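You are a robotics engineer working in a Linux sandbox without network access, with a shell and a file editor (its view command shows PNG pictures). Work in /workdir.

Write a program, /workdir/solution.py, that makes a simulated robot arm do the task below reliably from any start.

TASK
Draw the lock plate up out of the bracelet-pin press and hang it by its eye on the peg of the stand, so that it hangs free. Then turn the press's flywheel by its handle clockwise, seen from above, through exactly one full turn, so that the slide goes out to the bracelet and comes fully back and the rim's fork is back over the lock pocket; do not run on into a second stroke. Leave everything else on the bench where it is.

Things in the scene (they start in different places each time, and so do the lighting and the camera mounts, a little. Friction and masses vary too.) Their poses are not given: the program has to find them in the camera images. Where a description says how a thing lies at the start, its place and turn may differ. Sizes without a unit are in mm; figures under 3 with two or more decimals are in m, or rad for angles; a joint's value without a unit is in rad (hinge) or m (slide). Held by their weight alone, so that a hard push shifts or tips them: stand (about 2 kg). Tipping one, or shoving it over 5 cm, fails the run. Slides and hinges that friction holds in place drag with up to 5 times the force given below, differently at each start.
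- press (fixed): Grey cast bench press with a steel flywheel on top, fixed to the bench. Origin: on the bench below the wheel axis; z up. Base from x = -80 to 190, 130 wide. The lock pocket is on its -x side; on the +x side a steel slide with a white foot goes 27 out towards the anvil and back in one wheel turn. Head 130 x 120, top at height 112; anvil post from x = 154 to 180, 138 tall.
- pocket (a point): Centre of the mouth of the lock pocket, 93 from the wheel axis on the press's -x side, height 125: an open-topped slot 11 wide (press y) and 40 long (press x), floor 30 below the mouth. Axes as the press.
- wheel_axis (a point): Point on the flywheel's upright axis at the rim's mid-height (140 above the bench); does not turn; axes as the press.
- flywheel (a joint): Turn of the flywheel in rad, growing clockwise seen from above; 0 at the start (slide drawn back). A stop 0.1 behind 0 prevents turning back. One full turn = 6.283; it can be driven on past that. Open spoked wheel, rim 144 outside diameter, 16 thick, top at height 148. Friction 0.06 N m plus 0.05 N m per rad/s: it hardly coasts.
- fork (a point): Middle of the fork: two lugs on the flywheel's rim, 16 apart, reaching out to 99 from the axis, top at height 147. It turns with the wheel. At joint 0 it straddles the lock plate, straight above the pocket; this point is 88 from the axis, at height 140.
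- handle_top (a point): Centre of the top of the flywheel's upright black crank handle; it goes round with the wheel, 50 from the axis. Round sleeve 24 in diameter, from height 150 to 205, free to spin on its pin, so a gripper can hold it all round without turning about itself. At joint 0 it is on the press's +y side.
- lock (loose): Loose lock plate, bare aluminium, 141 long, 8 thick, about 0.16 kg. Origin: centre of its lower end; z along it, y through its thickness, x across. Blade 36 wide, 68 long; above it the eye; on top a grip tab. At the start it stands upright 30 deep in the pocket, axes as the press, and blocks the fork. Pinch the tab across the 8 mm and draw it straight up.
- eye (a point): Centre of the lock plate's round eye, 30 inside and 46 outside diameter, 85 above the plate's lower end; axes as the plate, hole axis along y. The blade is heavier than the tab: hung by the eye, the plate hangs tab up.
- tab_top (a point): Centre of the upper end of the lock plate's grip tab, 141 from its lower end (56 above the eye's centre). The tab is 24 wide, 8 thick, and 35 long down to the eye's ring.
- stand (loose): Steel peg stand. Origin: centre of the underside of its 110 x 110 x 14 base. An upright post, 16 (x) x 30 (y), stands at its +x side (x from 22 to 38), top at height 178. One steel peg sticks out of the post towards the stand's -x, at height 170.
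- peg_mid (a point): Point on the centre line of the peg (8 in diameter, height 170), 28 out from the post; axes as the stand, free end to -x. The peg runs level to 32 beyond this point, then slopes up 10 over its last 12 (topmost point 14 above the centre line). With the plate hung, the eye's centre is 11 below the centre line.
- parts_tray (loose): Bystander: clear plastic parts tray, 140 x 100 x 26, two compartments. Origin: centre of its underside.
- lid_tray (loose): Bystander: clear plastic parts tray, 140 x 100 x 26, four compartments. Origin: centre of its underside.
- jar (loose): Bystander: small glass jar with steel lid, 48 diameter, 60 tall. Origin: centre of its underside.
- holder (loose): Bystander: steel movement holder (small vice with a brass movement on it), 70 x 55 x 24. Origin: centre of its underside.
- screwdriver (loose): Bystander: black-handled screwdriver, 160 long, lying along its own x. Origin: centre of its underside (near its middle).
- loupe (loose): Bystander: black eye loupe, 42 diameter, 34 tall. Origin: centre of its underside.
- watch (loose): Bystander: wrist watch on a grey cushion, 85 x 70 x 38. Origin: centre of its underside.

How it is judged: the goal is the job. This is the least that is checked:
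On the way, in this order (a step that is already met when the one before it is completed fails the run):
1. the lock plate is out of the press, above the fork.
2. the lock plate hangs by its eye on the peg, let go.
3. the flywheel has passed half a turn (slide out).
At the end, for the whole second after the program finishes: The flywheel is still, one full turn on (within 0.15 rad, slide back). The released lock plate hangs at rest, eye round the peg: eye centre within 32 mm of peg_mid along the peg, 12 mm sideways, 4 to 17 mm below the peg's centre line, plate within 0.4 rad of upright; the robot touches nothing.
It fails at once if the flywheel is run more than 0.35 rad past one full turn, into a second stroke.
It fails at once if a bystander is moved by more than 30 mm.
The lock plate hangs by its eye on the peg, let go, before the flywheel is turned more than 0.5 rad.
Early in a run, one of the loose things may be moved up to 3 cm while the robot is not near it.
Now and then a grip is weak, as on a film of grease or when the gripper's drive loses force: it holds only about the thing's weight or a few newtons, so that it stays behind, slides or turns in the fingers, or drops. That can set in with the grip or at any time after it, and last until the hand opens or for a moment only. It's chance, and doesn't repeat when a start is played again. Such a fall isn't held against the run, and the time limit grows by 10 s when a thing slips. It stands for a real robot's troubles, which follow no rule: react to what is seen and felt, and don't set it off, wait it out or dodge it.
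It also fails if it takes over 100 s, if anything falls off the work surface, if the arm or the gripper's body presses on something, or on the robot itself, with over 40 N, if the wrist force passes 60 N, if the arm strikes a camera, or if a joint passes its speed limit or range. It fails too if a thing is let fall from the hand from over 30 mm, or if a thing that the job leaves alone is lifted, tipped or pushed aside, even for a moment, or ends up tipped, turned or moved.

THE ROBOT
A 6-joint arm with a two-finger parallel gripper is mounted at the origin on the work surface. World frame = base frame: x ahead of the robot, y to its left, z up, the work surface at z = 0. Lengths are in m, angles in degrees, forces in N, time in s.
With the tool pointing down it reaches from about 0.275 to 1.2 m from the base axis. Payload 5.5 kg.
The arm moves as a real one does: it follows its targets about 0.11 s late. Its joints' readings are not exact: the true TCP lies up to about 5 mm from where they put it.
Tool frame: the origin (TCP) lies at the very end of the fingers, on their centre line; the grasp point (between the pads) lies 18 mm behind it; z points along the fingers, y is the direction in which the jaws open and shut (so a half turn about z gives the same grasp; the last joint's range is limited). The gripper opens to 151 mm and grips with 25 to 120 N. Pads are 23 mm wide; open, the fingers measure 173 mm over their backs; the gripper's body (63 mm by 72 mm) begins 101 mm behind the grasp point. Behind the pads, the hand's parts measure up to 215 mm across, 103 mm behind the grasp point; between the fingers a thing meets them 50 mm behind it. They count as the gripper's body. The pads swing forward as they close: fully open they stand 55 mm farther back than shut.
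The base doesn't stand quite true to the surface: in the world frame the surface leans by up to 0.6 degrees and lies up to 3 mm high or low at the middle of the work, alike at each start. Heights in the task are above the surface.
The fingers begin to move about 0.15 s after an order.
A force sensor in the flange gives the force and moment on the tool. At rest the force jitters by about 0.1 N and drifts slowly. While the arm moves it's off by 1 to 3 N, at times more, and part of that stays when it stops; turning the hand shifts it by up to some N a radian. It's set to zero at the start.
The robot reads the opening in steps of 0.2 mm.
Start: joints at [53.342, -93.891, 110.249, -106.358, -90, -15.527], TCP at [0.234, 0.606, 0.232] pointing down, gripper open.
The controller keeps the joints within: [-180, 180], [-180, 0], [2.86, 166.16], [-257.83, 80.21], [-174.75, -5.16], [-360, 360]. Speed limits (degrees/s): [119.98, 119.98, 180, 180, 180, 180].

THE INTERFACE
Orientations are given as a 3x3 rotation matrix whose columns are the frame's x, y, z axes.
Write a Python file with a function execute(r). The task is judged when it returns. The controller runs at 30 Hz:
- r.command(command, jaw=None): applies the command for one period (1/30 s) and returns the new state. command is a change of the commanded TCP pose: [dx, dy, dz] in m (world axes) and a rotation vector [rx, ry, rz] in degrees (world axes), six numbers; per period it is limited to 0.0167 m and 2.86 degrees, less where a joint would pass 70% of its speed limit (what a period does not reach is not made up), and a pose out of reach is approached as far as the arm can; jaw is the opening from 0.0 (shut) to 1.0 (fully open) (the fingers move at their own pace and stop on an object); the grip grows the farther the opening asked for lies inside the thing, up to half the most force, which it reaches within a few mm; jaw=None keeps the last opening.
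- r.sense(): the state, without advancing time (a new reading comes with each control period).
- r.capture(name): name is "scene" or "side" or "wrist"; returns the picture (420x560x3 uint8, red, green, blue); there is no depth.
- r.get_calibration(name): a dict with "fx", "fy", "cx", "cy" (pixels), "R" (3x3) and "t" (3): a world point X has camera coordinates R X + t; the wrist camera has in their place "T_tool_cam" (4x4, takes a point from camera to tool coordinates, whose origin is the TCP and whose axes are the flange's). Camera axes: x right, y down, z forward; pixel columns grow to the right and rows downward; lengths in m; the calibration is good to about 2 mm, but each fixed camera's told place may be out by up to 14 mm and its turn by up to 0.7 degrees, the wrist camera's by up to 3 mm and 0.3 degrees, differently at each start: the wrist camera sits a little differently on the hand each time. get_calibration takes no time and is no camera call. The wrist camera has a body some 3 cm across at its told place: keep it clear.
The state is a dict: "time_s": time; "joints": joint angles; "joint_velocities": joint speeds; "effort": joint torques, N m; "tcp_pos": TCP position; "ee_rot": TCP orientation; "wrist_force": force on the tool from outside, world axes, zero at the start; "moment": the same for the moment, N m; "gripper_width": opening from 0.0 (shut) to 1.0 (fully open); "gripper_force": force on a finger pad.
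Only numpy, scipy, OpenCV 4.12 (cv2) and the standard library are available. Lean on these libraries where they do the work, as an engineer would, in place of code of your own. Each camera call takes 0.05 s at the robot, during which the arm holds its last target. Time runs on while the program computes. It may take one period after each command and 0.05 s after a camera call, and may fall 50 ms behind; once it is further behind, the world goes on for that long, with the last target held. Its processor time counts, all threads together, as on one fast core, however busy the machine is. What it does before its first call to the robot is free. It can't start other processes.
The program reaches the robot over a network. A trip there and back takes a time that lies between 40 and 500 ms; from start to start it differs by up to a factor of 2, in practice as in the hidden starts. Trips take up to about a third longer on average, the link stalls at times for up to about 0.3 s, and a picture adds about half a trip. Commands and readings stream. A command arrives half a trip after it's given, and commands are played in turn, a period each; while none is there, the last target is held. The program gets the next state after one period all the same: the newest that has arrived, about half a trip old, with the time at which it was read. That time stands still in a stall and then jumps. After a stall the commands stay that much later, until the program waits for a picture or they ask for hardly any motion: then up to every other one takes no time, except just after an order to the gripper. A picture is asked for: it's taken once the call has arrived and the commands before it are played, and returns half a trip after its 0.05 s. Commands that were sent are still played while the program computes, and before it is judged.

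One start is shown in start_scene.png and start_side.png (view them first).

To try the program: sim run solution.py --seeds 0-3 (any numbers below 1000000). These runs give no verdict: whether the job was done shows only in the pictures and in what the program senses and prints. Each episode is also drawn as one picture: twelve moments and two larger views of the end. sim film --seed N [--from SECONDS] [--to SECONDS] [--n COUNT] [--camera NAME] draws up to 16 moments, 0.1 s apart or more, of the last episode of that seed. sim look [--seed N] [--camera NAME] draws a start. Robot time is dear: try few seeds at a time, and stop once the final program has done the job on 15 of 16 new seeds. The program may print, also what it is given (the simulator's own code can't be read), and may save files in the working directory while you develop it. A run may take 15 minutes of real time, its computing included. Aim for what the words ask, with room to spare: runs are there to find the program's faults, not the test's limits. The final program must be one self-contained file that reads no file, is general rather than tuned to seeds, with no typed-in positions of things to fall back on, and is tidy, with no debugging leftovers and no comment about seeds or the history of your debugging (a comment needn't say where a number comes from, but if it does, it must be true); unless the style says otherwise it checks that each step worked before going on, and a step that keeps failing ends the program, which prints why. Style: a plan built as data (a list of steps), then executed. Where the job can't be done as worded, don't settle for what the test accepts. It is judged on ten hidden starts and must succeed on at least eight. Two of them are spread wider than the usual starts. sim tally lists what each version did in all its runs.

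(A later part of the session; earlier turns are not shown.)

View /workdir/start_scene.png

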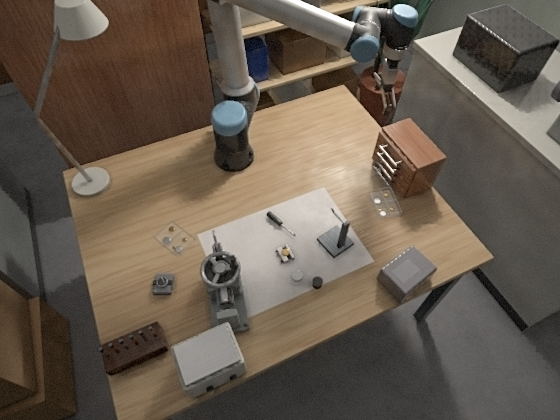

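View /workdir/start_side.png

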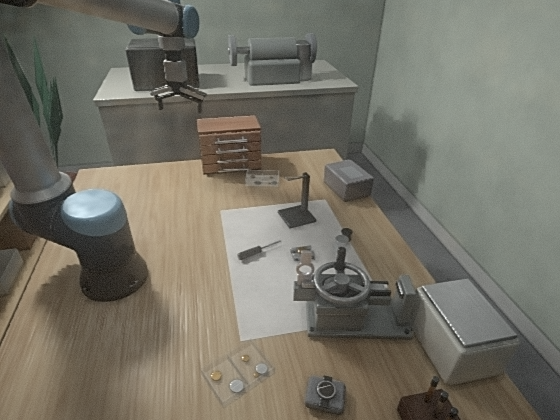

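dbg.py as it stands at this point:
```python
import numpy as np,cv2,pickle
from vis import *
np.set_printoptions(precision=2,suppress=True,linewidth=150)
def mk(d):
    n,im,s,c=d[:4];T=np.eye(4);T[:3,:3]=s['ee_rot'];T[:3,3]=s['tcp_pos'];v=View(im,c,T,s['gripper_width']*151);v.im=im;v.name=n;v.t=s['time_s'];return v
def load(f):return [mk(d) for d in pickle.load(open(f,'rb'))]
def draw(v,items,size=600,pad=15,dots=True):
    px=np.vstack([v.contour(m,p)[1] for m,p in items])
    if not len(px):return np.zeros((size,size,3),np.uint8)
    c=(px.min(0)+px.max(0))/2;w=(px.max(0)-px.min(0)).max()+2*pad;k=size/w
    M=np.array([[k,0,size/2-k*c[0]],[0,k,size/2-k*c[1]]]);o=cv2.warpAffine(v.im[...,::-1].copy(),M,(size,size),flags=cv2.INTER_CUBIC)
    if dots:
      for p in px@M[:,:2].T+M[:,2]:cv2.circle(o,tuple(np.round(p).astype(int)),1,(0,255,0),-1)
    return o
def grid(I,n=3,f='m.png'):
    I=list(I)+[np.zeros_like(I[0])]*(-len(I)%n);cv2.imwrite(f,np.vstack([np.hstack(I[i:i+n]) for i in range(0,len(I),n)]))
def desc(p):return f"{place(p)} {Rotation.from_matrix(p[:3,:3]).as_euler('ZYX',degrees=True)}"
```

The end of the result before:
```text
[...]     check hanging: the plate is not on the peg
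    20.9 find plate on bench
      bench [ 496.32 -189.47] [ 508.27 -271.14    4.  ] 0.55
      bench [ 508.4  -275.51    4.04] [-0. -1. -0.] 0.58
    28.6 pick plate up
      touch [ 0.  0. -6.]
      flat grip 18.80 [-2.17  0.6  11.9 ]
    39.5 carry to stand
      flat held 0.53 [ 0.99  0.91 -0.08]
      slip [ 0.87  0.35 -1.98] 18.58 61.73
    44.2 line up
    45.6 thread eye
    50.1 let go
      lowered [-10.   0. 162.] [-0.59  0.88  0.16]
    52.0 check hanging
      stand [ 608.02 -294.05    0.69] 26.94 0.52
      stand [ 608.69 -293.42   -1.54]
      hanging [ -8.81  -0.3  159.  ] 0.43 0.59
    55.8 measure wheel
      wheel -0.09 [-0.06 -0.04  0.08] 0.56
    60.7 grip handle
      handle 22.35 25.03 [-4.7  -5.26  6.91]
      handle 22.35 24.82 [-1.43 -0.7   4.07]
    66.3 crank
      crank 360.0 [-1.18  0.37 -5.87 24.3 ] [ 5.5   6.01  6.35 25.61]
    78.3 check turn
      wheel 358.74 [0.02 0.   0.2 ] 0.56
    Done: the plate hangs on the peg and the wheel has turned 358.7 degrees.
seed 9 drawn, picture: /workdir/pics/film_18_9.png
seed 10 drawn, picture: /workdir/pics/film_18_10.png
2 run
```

```bash
cd /workdir; cat > t8.py <<'E'
from dbg import *
I=[]
V=load('data/8980.pkl');I+=[v.im[...,::-1] for v in V[-3:]]
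V=load('data/7db0.pkl');I+=[v.im[...,::-1] for v in V[5:11]]
grid(I)
L=pickle.load(open('data/8980.log','rb'))
for s in L[-200::12]:print(round(s['time_s'],2),s['tcp_pos']*1000,s['joints'],s['wrist_force'])
L=pickle.load(open('data/7db0.log','rb'))
for s in L[::8]:
  if 34<s['time_s']<55:print(round(s['time_s'],2),s['tcp_pos']*1000,s['joints'].round(0),s['wrist_force'],round(s['gripper_width']*151,1))
E
python3 t8.py
```

View /workdir/m.png

View /workdir/pics/film_18_9.png

```text
20.0 [374.3   71.9  282.33] [ -16.29 -125.01  125.1   -90.06  -90.   -129.93] [-0.53  2.62 -0.6 ]
20.86 [375.37  72.45 279.62] [ -16.15 -124.88  125.33  -90.45  -90.   -129.79] [-0.7   2.64 -0.05]
21.33 [376.05  71.76 286.89] [ -16.23 -124.8   124.57  -89.75  -90.   -122.85] [-0.47  1.21 -1.19]
21.74 [378.97  69.07 314.12] [ -16.52 -124.44  121.7   -87.26  -90.    -97.6 ] [-0.18  0.21 -0.7 ]
22.12 [381.71  66.5  340.24] [ -16.8  -123.98  118.89  -84.91  -90.    -73.22] [-0.04 -1.01 -0.42]
22.53 [384.61  63.77 368.07] [ -17.09 -123.37  115.83  -82.46  -90.    -47.24] [-1.44 -1.72 -0.03]
22.93 [387.39  61.18 394.33] [ -17.36 -122.71  112.9   -80.2   -90.    -22.79] [-4.   -1.75 -1.17]
23.89 [387.94  60.64 400.01] [ -17.42 -122.55  112.25  -79.7   -90.    -17.42] [-3.31 -2.69 -0.54]
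24.29 [376.36  62.64 391.63] [ -17.68 -123.95  113.67  -79.73  -90.    -18.76] [-0.65 -2.46  1.17]
24.69 [289.68  78.22 329.55] [ -20.33 -135.15  123.43  -78.27  -90.    -29.26] [-3.5  -3.01 -0.04]
25.09 [217.7   91.25 277.32] [ -24.74 -146.28  130.45  -74.18  -90.    -40.22] [-3.67 -2.2  -0.63]
25.75 [214.62  91.75 275.01] [ -25.05 -146.82  130.73  -73.91  -90.    -40.84] [-2.24 -2.49  0.06]
26.15 [227.05  49.26 275.1 ] [ -36.27 -147.03  130.73  -73.72  -90.    -52.11] [-2.12 -2.82 -0.74]
26.53 [246.58 -21.35 274.91] [ -49.61 -144.37  130.53  -76.14  -90.    -65.34] [-1.92 -4.06  0.38]
27.37 [247.23 -23.64 275.  ] [ -49.96 -144.26  130.51  -76.26  -89.99  -65.74] [-2.46 -2.67 -0.07]
27.77 [235.33  -3.27 275.5 ] [ -64.85 -153.79  131.14  -68.22  -84.6   -80.62] [-2.97 -2.14 -0.37]
28.17 [228.5    6.65 276.86] [ -92.67 -163.64  129.    -52.64  -82.25 -108.44] [-2.28 -2.51  0.19]
34.11 [ 519.41 -315.02   15.42] [ -52.  -81.  119. -115.  -84. -158.] [ 0.15 -1.47  0.58] 42.0
34.37 [ 519.41 -315.01   13.72] [ -52.  -80.  119. -115.  -84. -158.] [-0.06 -1.31  0.25] 42.0
34.64 [ 519.4  -315.01   11.82] [ -52.  -80.  119. -115.  -84. -158.] [-0.08 -1.47  0.15] 42.0
34.91 [ 519.4  -315.01    9.97] [ -52.  -80.  119. -115.  -84. -158.] [-0.09 -1.35  0.32] 42.0
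35.16 [ 519.41 -315.01    8.24] [ -52.  -80.  119. -115.  -84. -158.] [-0.2  -1.45  0.11] 42.0
35.44 [ 519.4  -315.01    6.28] [ -52.  -80.  120. -116.  -84. -158.] [ 0.02 -1.49  0.21] 42.0
35.69 [ 519.41 -315.01    4.55] [ -52.  -80.  120. -116.  -84. -158.] [ 0.12 -1.34  0.25] 42.0
35.98 [ 519.4  -315.01    2.59] [ -52.  -80.  120. -116.  -84. -158.] [-0.04 -1.3   0.46] 42.0
36.24 [ 519.4  -315.01    0.75] [ -52.  -80.  120. -116.  -84. -158.] [-0.28 -1.2   0.35] 42.0
36.51 [ 519.4  -315.     -1.07] [ -52.  -79.  120. -117.  -84. -158.] [-0.38 -1.51  0.13] 42.0
36.77 [ 519.43 -315.03   -1.88] [ -52.  -79.  120. -117.  -84. -158.] [-0.56 -0.92  2.71] 42.0
37.04 [ 519.36 -314.96   -1.3 ] [ -52.  -79.  120. -117.  -84. -158.] [ 0.15 -1.47 -0.07] 42.0
37.31 [ 519.44 -315.05    0.81] [ -52.  -80.  120. -116.  -84. -158.] [-0.22 -1.11  0.11] 42.0
37.58 [ 519.4  -315.01    0.89] [ -52.  -80.  120. -116.  -84. -158.] [-0.28 -1.18 -0.14] 42.0
37.84 [ 519.69 -315.28    1.4 ] [ -52.  -80.  120. -116.  -84. -158.] [-2.41  0.55 11.94] 18.8
38.11 [ 519.69 -315.28    1.41] [ -52.  -80.  120. -116.  -84. -158.] [-2.07  0.51 11.82] 18.8
38.37 [ 519.58 -315.18    1.82] [ -52.  -80.  120. -116.  -84. -158.] [-0.01 -1.13  1.87] 18.8
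38.64 [ 519.27 -314.87   12.87] [ -52.  -80.  119. -115.  -84. -158.] [-0.1  -1.58 -1.99] 18.6
38.91 [ 519.33 -314.95   31.22] [ -52.  -82.  118. -113.  -84. -158.] [-0.18 -0.87 -2.75] 18.6
39.17 [ 519.35 -314.96   49.55] [ -52.  -83.  117. -111.  -84. -158.] [-0.31 -1.22 -1.9 ] 18.6
39.44 [ 519.42 -315.06   60.28] [ -52.  -83.  117. -110.  -84. -158.] [-0.02 -1.22 -1.92] 18.6
39.71 [ 519.33 -314.94   60.79] [ -52.  -83.  117. -110.  -84. -158.] [-0.18 -1.27 -2.51] 18.6
39.98 [ 519.   -314.57   69.02] [ -52.  -84.  116. -109.  -84. -158.] [-0.79 -1.55 -5.28] 18.6
40.23 [ 519.35 -314.98  128.68] [ -52.  -87.  113. -102.  -84. -158.] [-1.3  -1.01 -1.2 ] 18.6
40.5 [ 519.5  -315.15  206.99] [ -52.  -90.  107.  -94.  -84. -158.] [-0.68 -1.21 -2.03] 18.6
40.75 [ 519.52 -315.17  280.17] [ -52.  -91.  101.  -86.  -84. -158.] [-0.08 -1.2  -0.86] 18.6
41.02 [ 519.65 -315.34  331.43] [ -52.  -92.   97.  -81.  -84. -158.] [-0.55 -0.92 -0.35] 18.6
41.3 [ 519.36 -314.99  334.87] [ -52.  -92.   97.  -81.  -84. -158.] [-0.25 -1.33 -2.23] 18.6
41.58 [ 519.37 -315.03  334.78] [ -52.  -92.   97.  -81.  -84. -158.] [ 0.09 -2.18 -2.42] 18.6
41.83 [ 519.4  -315.77  334.48] [ -51.  -96.  100.  -87.  -86. -151.] [-0.53 -2.07 -2.33] 18.6
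42.1 [ 519.22 -316.31  334.66] [ -46. -101.  107.  -98.  -93. -134.] [-0.22 -1.06 -1.44] 18.6
42.35 [ 519.11 -317.03  334.62] [ -39. -102.  109. -104. -104. -117.] [-1.05 -1.44 -2.05] 18.6
42.64 [ 518.93 -317.83  334.47] [ -30.  -98.  109. -103. -119.  -94.] [-0.54 -0.63 -1.38] 18.6
42.9 [ 518.97 -318.56  334.49] [ -24.  -91.  104.  -92. -129.  -72.] [-0.59  0.39 -1.36] 18.6
43.17 [ 519.35 -319.46  334.53] [ -21.  -80.   95.  -72. -135.  -48.] [-0.92  1.02 -1.53] 18.6
43.44 [ 519.63 -320.46  334.44] [ -22.  -69.   85.  -51. -134.  -26.] [ 0.39  0.93 -0.88] 18.6
43.71 [ 519.77 -321.55  333.94] [ -23.  -61.   78.  -38. -132.  -15.] [ 0.81 -0.12 -1.04] 18.6
44.37 [ 519.78 -321.32  334.87] [ -23.  -61.   78.  -37. -131.  -14.] [-0.21  1.01 -0.09] 18.6
44.62 [ 519.81 -321.34  334.66] [ -23.  -61.   78.  -37. -131.  -14.] [0.1  1.33 0.55] 18.6
44.89 [ 519.93 -321.62  316.63] [ -23.  -60.   79.  -39. -131.  -14.] [0.8  0.7  0.99] 18.6
45.16 [ 519.97 -322.29  270.54] [ -23.  -59.   81.  -43. -131.  -15.] [0.06 0.54 0.28] 18.6
45.43 [ 519.77 -322.78  229.5 ] [ -24.  -58.   83.  -47. -131.  -15.] [-0.28  1.32 -1.08] 18.6
45.69 [ 519.91 -322.9   224.83] [ -24.  -57.   84.  -47. -131.  -15.] [-0.26  1.19 -0.11] 18.6
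45.97 [ 520.37 -322.68  224.84] [ -24.  -57.   83.  -47. -131.  -15.] [-0.75  1.13  0.18] 18.6
46.23 [ 532.86 -318.29  224.9 ] [ -23.  -56.   82.  -47. -130.  -15.] [-0.9   0.03 -0.28] 18.6
46.5 [ 546.47 -313.43  224.78] [ -22.  -55.   80.  -46. -130.  -15.] [ 0.01  1.02 -0.12] 18.6
46.76 [ 547.24 -313.14  224.83] [ -22.  -55.   80.  -46. -130.  -15.] [-0.32  1.05 -0.37] 18.6
47.03 [ 547.24 -313.14  224.83] [ -22.  -55.   80.  -46. -130.  -15.] [-0.43  0.9  -0.21] 18.6
47.3 [ 548.69 -312.61  224.62] [ -22.  -55.   80.  -46. -130.  -15.] [-1.1   1.29 -0.29] 18.6
47.56 [ 553.97 -310.73  223.77] [ -22.  -55.   79.  -45. -130.  -15.] [-0.02  1.06 -0.15] 18.6
47.83 [ 560.19 -308.5   222.77] [ -22.  -54.   78.  -45. -129.  -15.] [-0.65  1.04 -0.09] 18.6
48.03 [ 564.31 -307.03  222.1 ] [ -22.  -54.   78.  -45. -129.  -14.] [-0.73  0.94 -0.26] 18.6
48.37 [ 566.06 -306.4   221.83] [ -21.  -54.   77.  -45. -129.  -14.] [-0.58  1.02 -0.13] 18.6
48.63 [ 568.33 -305.59  221.22] [ -21.  -53.   77.  -44. -129.  -14.] [-0.53  0.69 -0.13] 18.6
48.9 [ 574.02 -303.55  219.6 ] [ -21.  -53.   76.  -44. -129.  -14.] [-0.53  0.66  0.11] 18.6
49.17 [ 579.98 -301.42  217.92] [ -21.  -52.   76.  -44. -129.  -14.] [-0.6   0.63  0.28] 18.6
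49.43 [ 585.94 -299.29  216.24] [ -21.  -52.   75.  -44. -128.  -14.] [-0.19  1.05  0.19] 18.6
49.7 [ 591.89 -297.16  214.57] [ -20.  -51.   74.  -43. -128.  -14.] [-0.4   0.69 -0.21] 18.6
49.96 [ 596.93 -295.35  213.13] [ -20.  -51.   73.  -43. -128.  -14.] [-0.28  1.32 -0.08] 18.6
50.23 [ 598.08 -294.96  212.82] [ -20.  -51.   73.  -43. -128.  -14.] [-0.5   1.07 -0.48] 18.6
50.5 [ 598.11 -294.93  212.76] [ -20.  -51.   73.  -43. -128.  -14.] [-0.46  1.15 -0.17] 18.6
50.77 [ 598.5  -294.79  211.52] [ -20.  -50.   73.  -43. -128.  -14.] [-0.03  0.67 -0.12] 18.6
51.03 [ 599.11 -294.57  209.53] [ -20.  -50.   73.  -43. -128.  -14.] [-0.54  0.74 -0.03] 18.6
51.29 [ 599.7  -294.36  207.65] [ -20.  -50.   73.  -43. -128.  -14.] [-0.41  0.7   0.17] 18.6
51.57 [ 599.94 -294.26  206.85] [ -20.  -50.   73.  -43. -128.  -14.] [-0.29  1.08  0.21] 18.6
51.81 [ 599.96 -294.29  206.95] [ -20.  -50.   73.  -43. -128.  -14.] [-0.33  1.12  2.32] 39.8
52.1 [ 599.96 -294.29  206.97] [ -20.  -50.   73.  -43. -128.  -14.] [-0.22  1.06  2.19] 40.5
52.37 [ 599.94 -294.29  207.28] [ -20.  -50.   73.  -43. -128.  -14.] [-0.18  1.06  1.96] 40.5
52.63 [ 599.85 -294.25  224.85] [ -20.  -51.   72.  -42. -128.  -14.] [0.41 1.69 0.64] 40.5
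52.9 [ 600.06 -294.33  262.87] [ -20.  -52.   70.  -39. -128.  -14.] [-0.13  0.44  3.22] 40.5
53.17 [ 600.   -294.32  274.91] [ -20.  -52.   70.  -38. -128.  -14.] [0.12 1.09 1.67] 40.5
53.43 [ 597.23 -296.73  274.04] [ -19.  -55.   73.  -42. -130.  -17.] [1.64 0.26 0.05] 72.4
53.69 [ 587.78 -303.72  274.74] [ -18.  -66.   85.  -61. -134.  -33.] [-0.57  0.84 -0.19] 113.7
53.94 [ 577.22 -311.45  275.24] [ -19.  -77.   98.  -83. -135.  -55.] [-0.03  0.39  0.95] 148.0
54.23 [ 564.99 -320.36  275.57] [ -23.  -88.  108. -105. -129.  -82.] [0.72 0.27 0.49] 150.9
54.5 [ 553.48 -329.13  275.85] [ -30.  -96.  114. -116. -117. -107.] [-1.23 -1.1   0.93] 150.9
54.77 [ 542.58 -337.68  276.25] [ -39. -100.  115. -116. -104. -129.] [ 0.22 -1.09  0.49] 150.9
```

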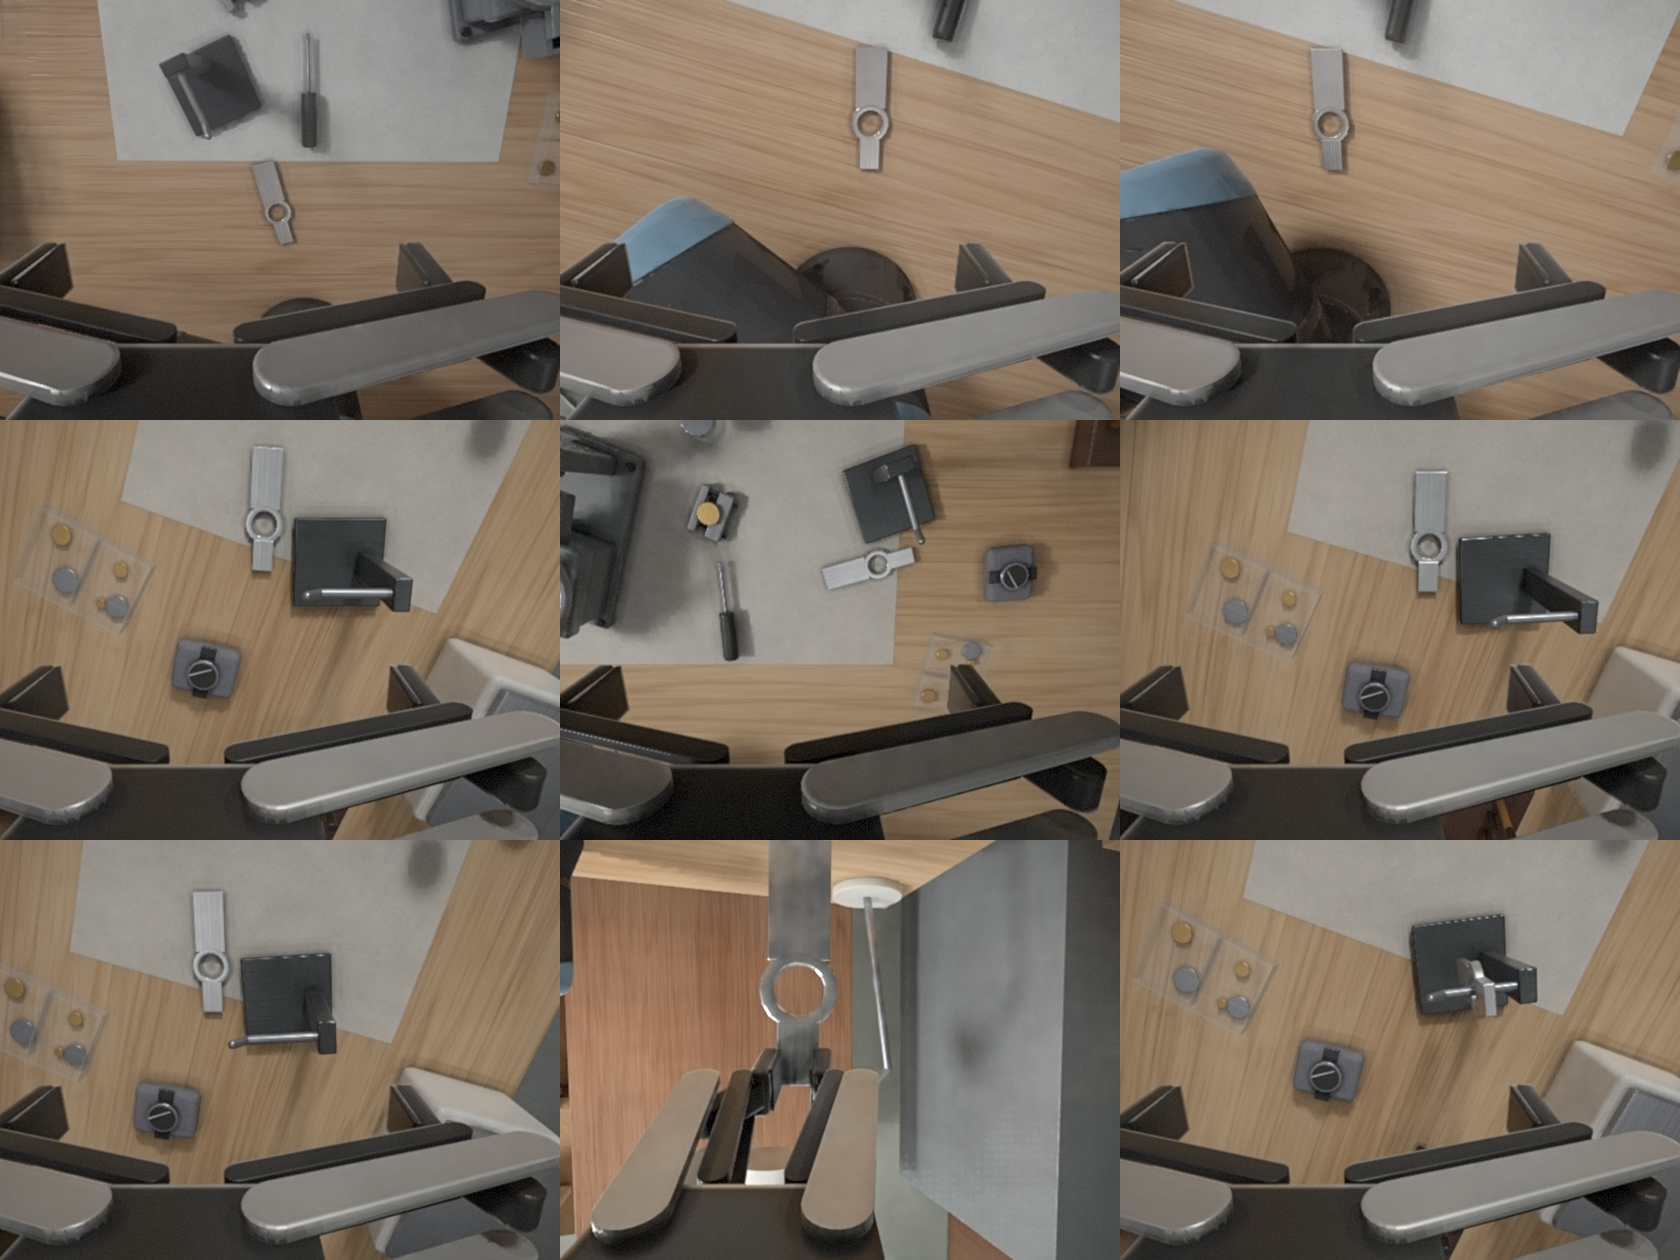

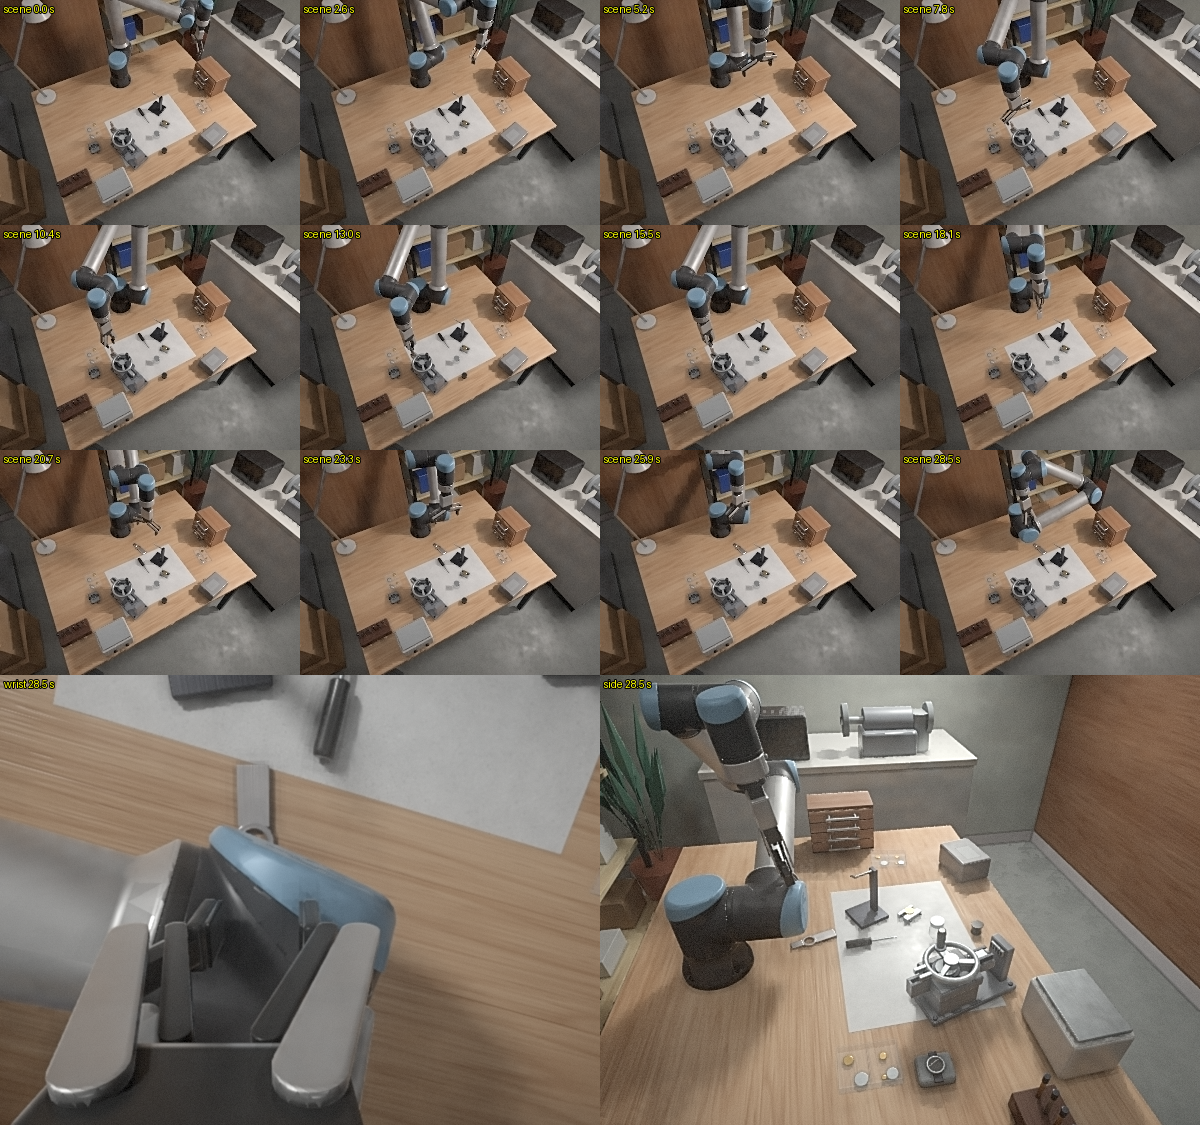

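```bash
cd /workdir; cat > t9.py <<'E'
from dbg import *
L=pickle.load(open('data/7db0.log','rb'))
for s in L[::4]:
  if 29<s['time_s']<34 or 39.5<s['time_s']<41 or 52<s['time_s']<54.5:print(round(s['time_s'],2),(s['tcp_pos']*1000).round(),s['wrist_force'],s['moment'])
E
python3 t9.py; cat job.py
```

```text
29.03 [ 574. -283.  275.] [-0.12 -1.88 -0.08] [ 0.03  0.01 -0.05]
29.16 [ 574. -283.  275.] [ 0.46 -1.4  -0.34] [ 0.1  -0.04 -0.06]
29.31 [ 569. -286.  275.] [ 0.09 -0.15 -0.09] [ 0.16 -0.1  -0.06]
29.43 [ 557. -293.  275.] [ 1.52 -0.02 -0.06] [-0.15 -0.1  -0.04]
29.56 [ 542. -302.  275.] [ 0.2  -1.22 -0.25] [-0.52 -0.09 -0.04]
29.71 [ 527. -311.  275.] [-0.9  -2.98 -1.27] [-0.92 -0.04  0.01]
29.84 [ 521. -315.  275.] [-0.54 -1.95 -0.11] [-0.93 -0.13 -0.02]
29.97 [ 520. -315.  275.] [ 0.05 -1.14  0.36] [-0.82 -0.18 -0.03]
30.09 [ 520. -315.  271.] [-0.33 -1.16  1.37] [-0.74 -0.18 -0.05]
30.23 [ 520. -315.  252.] [ 0.72 -1.72  0.97] [-0.73 -0.18 -0.05]
30.38 [ 520. -315.  216.] [ 0.68 -1.96 -0.55] [-0.8  -0.2  -0.04]
30.5 [ 520. -315.  181.] [ 0.29 -1.3   0.04] [-0.81 -0.21 -0.05]
30.63 [ 519. -315.  144.] [ 1.61 -0.91 -1.75] [-0.84 -0.22 -0.06]
30.77 [ 519. -315.  115.] [-0.69 -6.92  6.42] [-0.93 -0.27  0.13]
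30.89 [ 519. -314.  106.] [-1.56  0.78 -0.25] [-0.13  0.2   0.17]
31.04 [ 519. -315.  104.] [0.35 2.42 2.58] [ 0.52 -0.3   0.01]
31.16 [ 519. -315.  104.] [-0.74  1.46  1.04] [ 0.03 -0.07  0.06]
31.29 [ 519. -315.  104.] [-0.47  1.54  1.2 ] [ 0.08 -0.09  0.05]
31.43 [ 519. -315.  104.] [-0.98  1.8   2.23] [0.32 0.09 0.14]
31.57 [ 519. -315.  101.] [-1.47  1.21  2.12] [0.29 0.06 0.1 ]
31.69 [ 519. -315.   96.] [-0.52  1.77  1.97] [0.26 0.04 0.1 ]
31.83 [ 519. -315.   89.] [-0.83  2.06  2.18] [0.24 0.02 0.11]
31.97 [ 519. -315.   83.] [-0.42  1.3   1.92] [0.14 0.06 0.1 ]
32.11 [ 519. -315.   76.] [-1.14  0.79  0.39] [-0.44 -0.07 -0.04]
32.24 [ 519. -315.   70.] [ 0.03 -1.5  -0.6 ] [-0.8  -0.18 -0.04]
32.37 [ 519. -315.   64.] [-0.08 -1.68 -0.24] [-0.81 -0.2  -0.04]
32.5 [ 519. -315.   57.] [-0.04 -1.13  0.11] [-0.81 -0.2  -0.06]
32.64 [ 519. -315.   50.] [-0.15 -0.99  0.23] [-0.81 -0.2  -0.04]
32.68 [ 519. -315.   48.] [ 0.02 -1.05  0.1 ] [-0.81 -0.2  -0.04]
32.9 [ 519. -315.   37.] [ 0.39 -1.43 -0.61] [-0.86 -0.21 -0.05]
33.02 [ 519. -315.   33.] [ 0.02 -1.37  0.15] [-0.8  -0.2  -0.04]
33.16 [ 519. -315.   27.] [-0.97 -1.3   0.44] [-0.81 -0.19 -0.06]
33.29 [ 519. -315.   21.] [-0.14 -0.88 -0.18] [-0.82 -0.2  -0.05]
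33.42 [ 519. -315.   17.] [-0.28 -1.32 -0.29] [-0.82 -0.2  -0.04]
33.58 [ 519. -315.   16.] [ 0.22 -1.42 -0.11] [-0.8  -0.19 -0.05]
33.68 [ 519. -315.   16.] [ 0.07 -1.34 -0.11] [-0.79 -0.18 -0.06]
33.84 [ 519. -315.   16.] [ 0.05 -1.5  -0.03] [-0.81 -0.19 -0.05]
33.98 [ 519. -315.   16.] [ 0.01 -1.23  0.01] [-0.8  -0.2  -0.04]
39.58 [ 519. -315.   61.] [ 0.03 -0.95 -2.26] [-1.11 -0.26 -0.04]
39.71 [ 519. -315.   61.] [-0.18 -1.27 -2.51] [-1.11 -0.27 -0.05]
39.84 [ 519. -315.   61.] [-0.19 -1.06 -3.39] [-1.16 -0.27 -0.04]
39.98 [ 519. -315.   69.] [-0.79 -1.55 -5.28] [-1.24 -0.28 -0.05]
40.1 [ 519. -315.   92.] [-0.35 -2.5  -2.53] [-1.21 -0.28 -0.04]
40.23 [ 519. -315.  129.] [-1.3  -1.01 -1.2 ] [-1.14 -0.28 -0.04]
40.38 [ 519. -315.  170.] [-0.4  -1.24 -2.32] [-1.14 -0.27 -0.06]
40.5 [ 519. -315.  207.] [-0.68 -1.21 -2.03] [-1.11 -0.26 -0.05]
40.62 [ 519. -315.  241.] [-0.23 -0.48 -1.7 ] [-1.13 -0.26 -0.04]
40.75 [ 520. -315.  280.] [-0.08 -1.2  -0.86] [-1.1  -0.26 -0.06]
40.91 [ 520. -315.  319.] [ 0.5  -1.87 -0.52] [-0.99 -0.24 -0.05]
52.1 [ 600. -294.  207.] [-0.22  1.06  2.19] [ 0.93 -2.93 -0.  ]
52.23 [ 600. -294.  207.] [-0.26  0.96  2.12] [ 0.94 -2.93 -0.  ]
52.37 [ 600. -294.  207.] [-0.18  1.06  1.96] [ 0.95 -2.97 -0.01]
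52.5 [ 600. -294.  211.] [0.07 1.49 0.45] [ 1.   -3.09 -0.  ]
52.63 [ 600. -294.  225.] [0.41 1.69 0.64] [ 0.96 -3.03  0.  ]
52.75 [ 600. -294.  242.] [-0.83  1.97  1.39] [ 0.93 -2.9  -0.  ]
52.9 [ 600. -294.  263.] [-0.13  0.44  3.22] [ 0.87 -2.76 -0.  ]
53.03 [ 600. -294.  273.] [-0.17  0.71  2.32] [ 0.88 -2.77  0.  ]
53.17 [ 600. -294.  275.] [0.12 1.09 1.67] [ 0.93 -2.88  0.02]
53.3 [ 599. -295.  275.] [0.57 0.81 0.78] [ 0.98 -3.03  0.1 ]
53.43 [ 597. -297.  274.] [1.64 0.26 0.05] [ 1.11 -3.02  0.15]
53.57 [ 593. -300.  274.] [0.86 0.59 1.75] [ 1.32 -2.66  0.01]
53.69 [ 588. -304.  275.] [-0.57  0.84 -0.19] [ 1.53 -2.31 -0.04]
53.83 [ 582. -308.  275.] [-0.56  0.79  2.02] [ 1.71 -2.02 -0.08]
53.94 [ 577. -311.  275.] [-0.03  0.39  0.95] [ 1.77 -1.71 -0.04]
54.1 [ 570. -316.  275.] [ 0.2  -0.28  0.82] [ 1.81 -1.28 -0.06]
54.23 [ 565. -320.  276.] [0.72 0.27 0.49] [ 1.79 -0.96 -0.06]
54.37 [ 559. -325.  276.] [-0.92 -0.46  0.32] [ 1.65 -0.63 -0.06]

# ---------------------------------------------------------------- the job

WORK_AREA = ((250, -500), (850, 500))
SURVEY_POSES = [down((570, y, 560)) for y in (30, 220, -180)]
ON_BENCH = (20, 20, 3, 0, 0, 10)    # freedom of a thing that stands on the bench
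GOOD_SUPPORT = 0.36
GRIP_STIFFNESS = 9                  # N per mm, sideways, with the handle in the fingers
PINCH = down((0, 0, TAB_TOP - PINCH_DEPTH))
# Grip on a plate lying flat: across the tab's width, the hand leaning a little away from the blade.
FLAT_GRIP = frame((0, 0, 41), x=-105, z=90)
LYING = frame((0, 0, 4), z=90, x=-90)   # the plate in the frame of its flat outline


def require(condition, otherwise):
    if not condition:
        raise StepFailed(otherwise)


class Job:
    """What is known about the scene, and the steps that act on it."""

    def __init__(self, robot):
        self.arm = Arm(robot)
        self.surveys = []
        self.press = self.stand = self.plate = self.wheel = None
        self.press_views = None     # pictures of the press, kept until something is touched
        self.stand_views = []       # the latest pictures of the stand in its present place
        self.sight_error = 0.0      # how far along the jaw axis the camera misplaces things
        self.grip = PINCH           # the tool in the plate's frame
        self.gripped = None         # the plate in the tool's frame, as first gripped
        self.held = None            # the same, as last seen
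        self.unloaded = None        # wrist force just before the handle was gripped
        self.turned = 0.0           # the wheel's clockwise turn

    # -- looking

    def view_press(self):
        if self.press_views is None:
            views = []
            for side in (50, -50):
                self.arm.travel(self.press @ down((-35, side, 295)))
                views.append(self.arm.look())
            self.press_views = views
        return self.press_views

    def over_stand(self, height):
        return self.stand @ down((-100, -30, height), 90)

    def relocate_stand(self, view):
        """The stand is loose, so search for it anew around its last known place."""
        centre = place(self.stand)[:2]
        guesses = search(STAND_OUTLINES, [view], centre - 60, centre + 60)
        stand, score = best_fit(STAND, guesses + [self.stand], [view], ON_BENCH)
        print("  stand", place(stand), heading(stand), score) #DBG
        require(score > GOOD_SUPPORT, "the stand is not seen clearly")
        if norm(place(stand)[:2] - centre) > 6:
            self.stand_views = []
        self.stand_views = self.stand_views[-1:] + [view]
        self.stand, _ = fit(STAND, stand, self.stand_views, ON_BENCH)
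        print("  stand", place(self.stand)) #DBG

    def measure_held(self, view):
        """Update the plate's pose in the hand; returns how far its eye has moved there."""
        gripped = view.tool @ self.gripped
        if self.grip is PINCH:
            self.held = self.gripped @ pinch_slip(view, gripped)
        else:
            pivot = place(FLAT_GRIP)
            guesses = [gripped @ frame(pivot, x=droop) @ frame(-pivot) for droop in (0, -10, 10, 20)]
            plate, score = best_fit(PLATE, guesses, [view], (2, 0, 3, 8, 2, 0), pivot=pivot)
            self.held = inv(view.tool) @ plate
            print("  flat held", score, Rotation.from_matrix((inv(self.gripped) @ self.held)[:3, :3]).as_rotvec(degrees=True)) #DBG
        print("  slip", place(inv(self.gripped) @ self.held), self.arm.opening, self.arm.state["gripper_force"]) #DBG
        return norm(place(self.held) - place(self.gripped))

    def take_aim(self):
        """Measure the plate in the hand and, unless the hand lies level and cannot see it, the stand."""
        view = self.arm.look()
        self.measure_held(view)
        if self.grip is PINCH:
            self.relocate_stand(view)

    def on_peg(self, x, height):
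        """Pose of the upright plate with its eye at a place in the plane of the peg."""
        return self.stand @ frame((x, 0, height), z=90)

    def eye_to(self, x, height):
        return self.on_peg(x, height) @ inv(self.held)

    # -- steps

    def survey(self):
        self.arm.travel(SURVEY_POSES[len(self.surveys)])
        self.surveys.append(self.arm.look())
        found = [best_fit(model, search(outlines, self.surveys, *WORK_AREA), self.surveys[-1:], ON_BENCH)
                 for model, outlines in ((PRESS, PRESS_OUTLINES), (STAND, STAND_OUTLINES))]
        (press, press_score), (stand, stand_score) = found
        print("  survey", place(press), heading(press), press_score, place(stand), heading(stand), stand_score) #DBG
        if press_score > GOOD_SUPPORT:
            self.press = press
        if stand_score > GOOD_SUPPORT:
            self.stand = stand
        require(self.press is not None, "the press is not seen")
        require(self.stand is not None, "the stand is not seen")

    def measure_press(self):
        self.press_views = None
        press, score = fit(PRESS, self.press, self.view_press(), ON_BENCH, reaches=(12, 8, 5, 3, 2))
        print("  press", place(press), heading(press), score) #DBG
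        require(score > GOOD_SUPPORT, "the press is not seen clearly")
        self.press = press

    def find_in_pocket(self):
        views, self.press_views = self.view_press(), None
        seated = self.press @ frame(EYE_IN_PRESS)
        foot = -EYE * Z
        guesses = [seated @ frame(foot, x=lean) @ frame(-foot) for lean in (0, -2, 2, -4, 4)]
        plate, _ = best_fit(PLATE, guesses, views, (1, 1, 0, 1, 1, 1), reaches=(5, 3, 2), pivot=foot)
        score = support(TAB, plate, views)
        print("  pocket", place(inv(seated) @ plate), _, score) #DBG
        if score < 0.25:
            raise PlateLost("the plate is not in the pocket")
        self.plate = seated @ frame(place(inv(seated) @ plate @ PINCH) - place(PINCH))

    def pinch_tab(self):
        arm, goal = self.arm, self.plate @ PINCH
        arm.travel(at_height(goal, SAFE_HEIGHT - 5), opening=36)
        require(arm.feel(at_height(goal, 248), speed=100, limit=8) and arm.feel(goal, speed=50, limit=8),
                "the fingers hit something on the way to the tab")
        arm.set_jaws(0)
        if not 2.5 < arm.opening < 10:
            arm.set_jaws(36)
            raise StepFailed("the fingers did not close on the tab")
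        view = arm.look()
        guesses = [view.tool @ inv(PINCH) @ frame((x, y, 0)) for x in (-2, 0, 2) for y in (-3, -1.5, 0, 1.5, 3)]
        plate, _ = best_fit(PLATE, guesses, [view], (2, 2, 0, 0, 1, 0), reaches=(3, 2), pivot=place(PINCH))
        print("  gripped", place(PINCH @ inv(view.tool) @ plate), _, arm.opening, arm.state["gripper_force"]) #DBG
        self.grip, self.gripped = PINCH, inv(view.tool) @ plate
        self.sight_error = place(self.gripped)[1]
        arm.empty_below = 2

    def draw_out(self):
        """Lift, checking the hold while the pocket would still catch the plate."""
        arm, start = self.arm, self.arm.target
        free = arm.feel(frame(20 * Z) @ start, speed=40, limit=25)
        if not free or self.measure_held(arm.look()) > 5:
            arm.feel(start, speed=30, limit=8)
            arm.set_jaws(36)
            raise StepFailed("the plate did not come up with the fingers")
        arm.move(at_height(start, CARRY_HEIGHT), speed=110)

    def carry_to_stand(self):
        arm = self.arm
        if place(arm.target)[2] < CARRY_HEIGHT - 10:
            arm.move(at_height(arm.target, CARRY_HEIGHT))
        if self.grip is PINCH:
            arm.move(self.over_stand(CARRY_HEIGHT))
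        else:
            arm.move(at_height(self.eye_to(-95, 0), CARRY_HEIGHT))
        self.take_aim()

    def line_up(self):
        arm = self.arm
        arm.move(self.eye_to(-95, PEG_HEIGHT + 10), speed=200)
        if self.grip is PINCH:
            self.take_aim()

    def thread(self):
        """Pass the eye over the peg's raised tip, down its slope and along it."""
        arm = self.arm
        arm.move(self.eye_to(-66, PEG_HEIGHT + 10), speed=100)
        arm.hold()
        way = [self.eye_to(-46, PEG_HEIGHT + 7), self.eye_to(-12, PEG_HEIGHT - 2)]
        if not arm.feel(*way, speed=25, limit=3.2):
            print("  blocked", place(inv(self.stand) @ arm.target @ self.held)) #DBG
            x = place(inv(self.stand) @ arm.target @ self.held)[0]
            arm.move(*way[:int(x > -46)], self.eye_to(-95, PEG_HEIGHT + 10), speed=40)
            self.stand_views = []
            raise StepFailed("the plate bumped the peg")

    def let_go(self):
        arm = self.arm
        arm.feel(self.eye_to(-10, PEG_HEIGHT - 8), speed=8, limit=2)
        print("  lowered", place(inv(self.stand) @ arm.target @ self.held), arm.force) #DBG
        arm.set_jaws(arm.opening + 22)

    def check_hanging(self):
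        arm = self.arm
        arm.travel(self.over_stand(SAFE_HEIGHT))
        view = arm.look()
        self.relocate_stand(view)
        guesses = [self.on_peg(x, PEG_HEIGHT - 11) for x in range(-34, 20, 6)]
        plate, score = best_fit(PLATE, guesses, [view], (1, 5, 0, 3, 4, 8), reaches=(6, 3, 2))
        print("  hanging", place(inv(self.stand) @ plate), score, support(TAB, plate, [view])) #DBG
        if min(score, support(TAB, plate, [view])) < 0.25:
            raise PlateLost("the plate is not on the peg")

    def find_on_bench(self):
        arm = self.arm
        centre = place(self.plate if arm.lost_at is None else arm.lost_at)[:2]
        arm.travel(down((centre[0] + 30, centre[1], 400)))
        views = [arm.look()]
        outlines = search(FLAT_PLATE_OUTLINES, views, centre - 240, centre + 240, cell=2.5, turn=6, count=8)
        plate, _ = best_fit(PLATE, [pose @ LYING for pose in outlines], views, (5, 0, 5, 0, 5, 0), reaches=(4, 2))
        print("  bench", centre, place(plate), _) #DBG
        flat, views = plate @ inv(LYING), []
        for side in (60, -60):
            arm.travel(flat @ down((-30, side, SAFE_HEIGHT)))
            views.append(arm.look())
        guesses = [flat @ frame((0, 0, rise), y=slope) @ LYING
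                   for rise, slope in ((0, 0), (14, 0), (12, 8), (8, -8), (24, 16), (16, -16))]
        self.plate, score = best_fit(PLATE, guesses, views, (5, 2, 5, 2, 5, 2))
        print("  bench", place(self.plate), self.plate[2, :3], score) #DBG
        require(score > 0.2, "the plate is not seen on the bench")

    def pick_up(self):
        arm, goal = self.arm, self.plate @ FLAT_GRIP
        arm.travel(frame(100 * Z) @ goal, opening=42)
        require(arm.feel(frame(12 * Z) @ goal, speed=50, limit=6),
                "the fingers hit something on the way to the plate")
        arm.feel(frame(-6 * Z) @ goal, speed=7, limit=3)
        print("  touch", place(arm.target) - place(goal)) #DBG
        arm.move(frame((pad_setback(42) - pad_setback(20) + 0.7) * Z) @ arm.target)
        arm.set_jaws(0)
        print("  flat grip", arm.opening, arm.force) #DBG
        if not 17 < arm.opening < 26:
            arm.set_jaws(42)
            raise StepFailed("the fingers did not close on the tab")
        self.grip = FLAT_GRIP
        self.gripped = self.held = inv(FLAT_GRIP)
        arm.empty_below = 14
        arm.move(frame(60 * Z) @ arm.target, speed=70)

    def measure_wheel(self):
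        """Find the wheel's angle, counting whole turns from where the hand last had it."""
        self.press_views = None
        views = self.view_press()
        guesses = [self.press @ frame(z=-angle) for angle in range(0, 360, 6)]
        guesses.sort(key=lambda guess: -support(WHEEL, guess, views[:1], reach=2.5))
        wheel, score = best_fit(WHEEL, guesses[:4], views, (1, 1, 1, 0, 0, 8), reaches=(5, 3, 2))
        require(score > GOOD_SUPPORT, "the flywheel is not seen clearly")
        self.wheel = wheel
        self.turned += wrap(-heading(inv(self.press) @ wheel) - self.turned)
        print("  wheel", self.turned, place(inv(self.press) @ wheel), score) #DBG

    def grip_handle(self):
        """Take the handle lightly, stepping aside until both fingers bear on it alike."""
        arm = self.arm
        goal = down(place(self.wheel @ frame((0, CRANK, 176))), heading(self.press))
        goal = goal @ frame(-self.sight_error * Y)
        arm.travel(frame(40 * Z) @ goal, opening=48)
        require(arm.feel(goal, speed=50, limit=8), "the fingers hit something on the way to the handle")
        self.unloaded = arm.hold()
        arm.set_jaws(21.5)
        for _ in range(3):
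            print("  handle", arm.opening, arm.state["gripper_force"], arm.force - self.unloaded) #DBG
            push = (arm.force - self.unloaded) @ goal[:3, 1]
            if abs(push) < 5:
                break
            arm.feel(arm.target @ frame(push / GRIP_STIFFNESS * Y), speed=10, limit=45)
            arm.hold(0.4)
        if arm.state["gripper_force"] < 8:
            arm.set_jaws(48)
            raise StepFailed("no firm hold on the handle")

    def crank(self):
        """Lead the handle round to one full turn, yielding to any load that does not turn the wheel."""
        arm, first = self.arm, self.turned

        def outward(angle):
            return (self.press @ frame(z=-angle))[:3, 1]

        hub = frame(-CRANK * outward(first)) @ arm.target
        shares = np.r_[np.zeros(10), arm.progress(abs(360 - first) / 38, ramp=1.0), np.ones(15)]
        trouble = None
        log = [] #DBG
        for angle in first + shares * (360 - first):
            arm.step(frame(CRANK * outward(angle)) @ hub)
            self.turned = angle
            load = arm.force - self.unloaded
            radial = unit((place(arm.pose) - place(hub)) * (1, 1, 0))
            hub = frame((radial * (load @ radial) + Z * load[2]) * 0.07 / arm.RATE) @ hub
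            log.append([load @ radial, load @ np.cross(Z, radial), load[2], arm.state["gripper_force"]]) #DBG
            if arm.state["gripper_force"] < 3:
                trouble = "the handle slipped from the fingers"
            elif norm(load) > 24:
                trouble = "the handle resists"
            if trouble:
                break
        print("  crank", self.turned, np.min(log, 0), np.max(log, 0)) #DBG
        arm.set_jaws(48)
        require(trouble is None, trouble)

    def check_turn(self):
        self.measure_wheel()
        require(abs(self.turned - 360) < 3.5, f"the wheel stands at {self.turned:.0f} degrees")


class Step(NamedTuple):
    name: str
    action: Callable
    if_failed: str = ""     # where to go on when its check fails; by default it is repeated
    if_lost: str = ""       # where to go on when the plate is not where it should be
    then: str = ""          # where to go on when it worked; by default the next step


PLAN = [
    Step("survey", Job.survey),
    Step("measure press", Job.measure_press),
    Step("find plate in pocket", Job.find_in_pocket, if_lost="check hanging"),
    Step("pinch tab", Job.pinch_tab, if_failed="find plate in pocket"),
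    Step("draw plate out", Job.draw_out, if_failed="find plate in pocket", if_lost="find plate in pocket"),
    Step("carry to stand", Job.carry_to_stand, if_lost="check hanging"),
    Step("line up", Job.line_up, if_lost="check hanging"),
    Step("thread eye", Job.thread, if_failed="carry to stand", if_lost="check hanging"),
    Step("let go", Job.let_go, if_lost="check hanging"),
    Step("check hanging", Job.check_hanging, if_lost="find plate on bench"),
    Step("measure wheel", Job.measure_wheel),
    Step("grip handle", Job.grip_handle, if_failed="measure wheel"),
    Step("crank", Job.crank, if_failed="check turn"),
    Step("check turn", Job.check_turn, if_failed="grip handle", then="done"),
    Step("find plate on bench", Job.find_on_bench),
    Step("pick plate up", Job.pick_up, if_failed="find plate on bench", if_lost="find plate on bench",
         then="carry to stand"),
]
MAX_FAILURES = 3


def execute(r):
    job = Job(r)
    names = [step.name for step in PLAN] + ["done"]
    failures = dict.fromkeys(names, 0)
    name = names[0]
    while name != "done":
        index = names.index(name)
        step = PLAN[index]
        try:
            print(round(job.arm.state["time_s"], 1), name) #DBG
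            step.action(job)
            name = step.then or names[index + 1]
        except SystemExit: return #DBG
        except StepFailed as why:
            failures[name] += 1
            print(f"{name}: {why}")
            if failures[name] == MAX_FAILURES:
                print(f"Giving up: '{name}' failed {MAX_FAILURES} times.")
                return
            name = step.if_lost if isinstance(why, PlateLost) else step.if_failed or name
    print(f"Done: the plate hangs on the peg and the wheel has turned {job.turned:.1f} degrees.")
```

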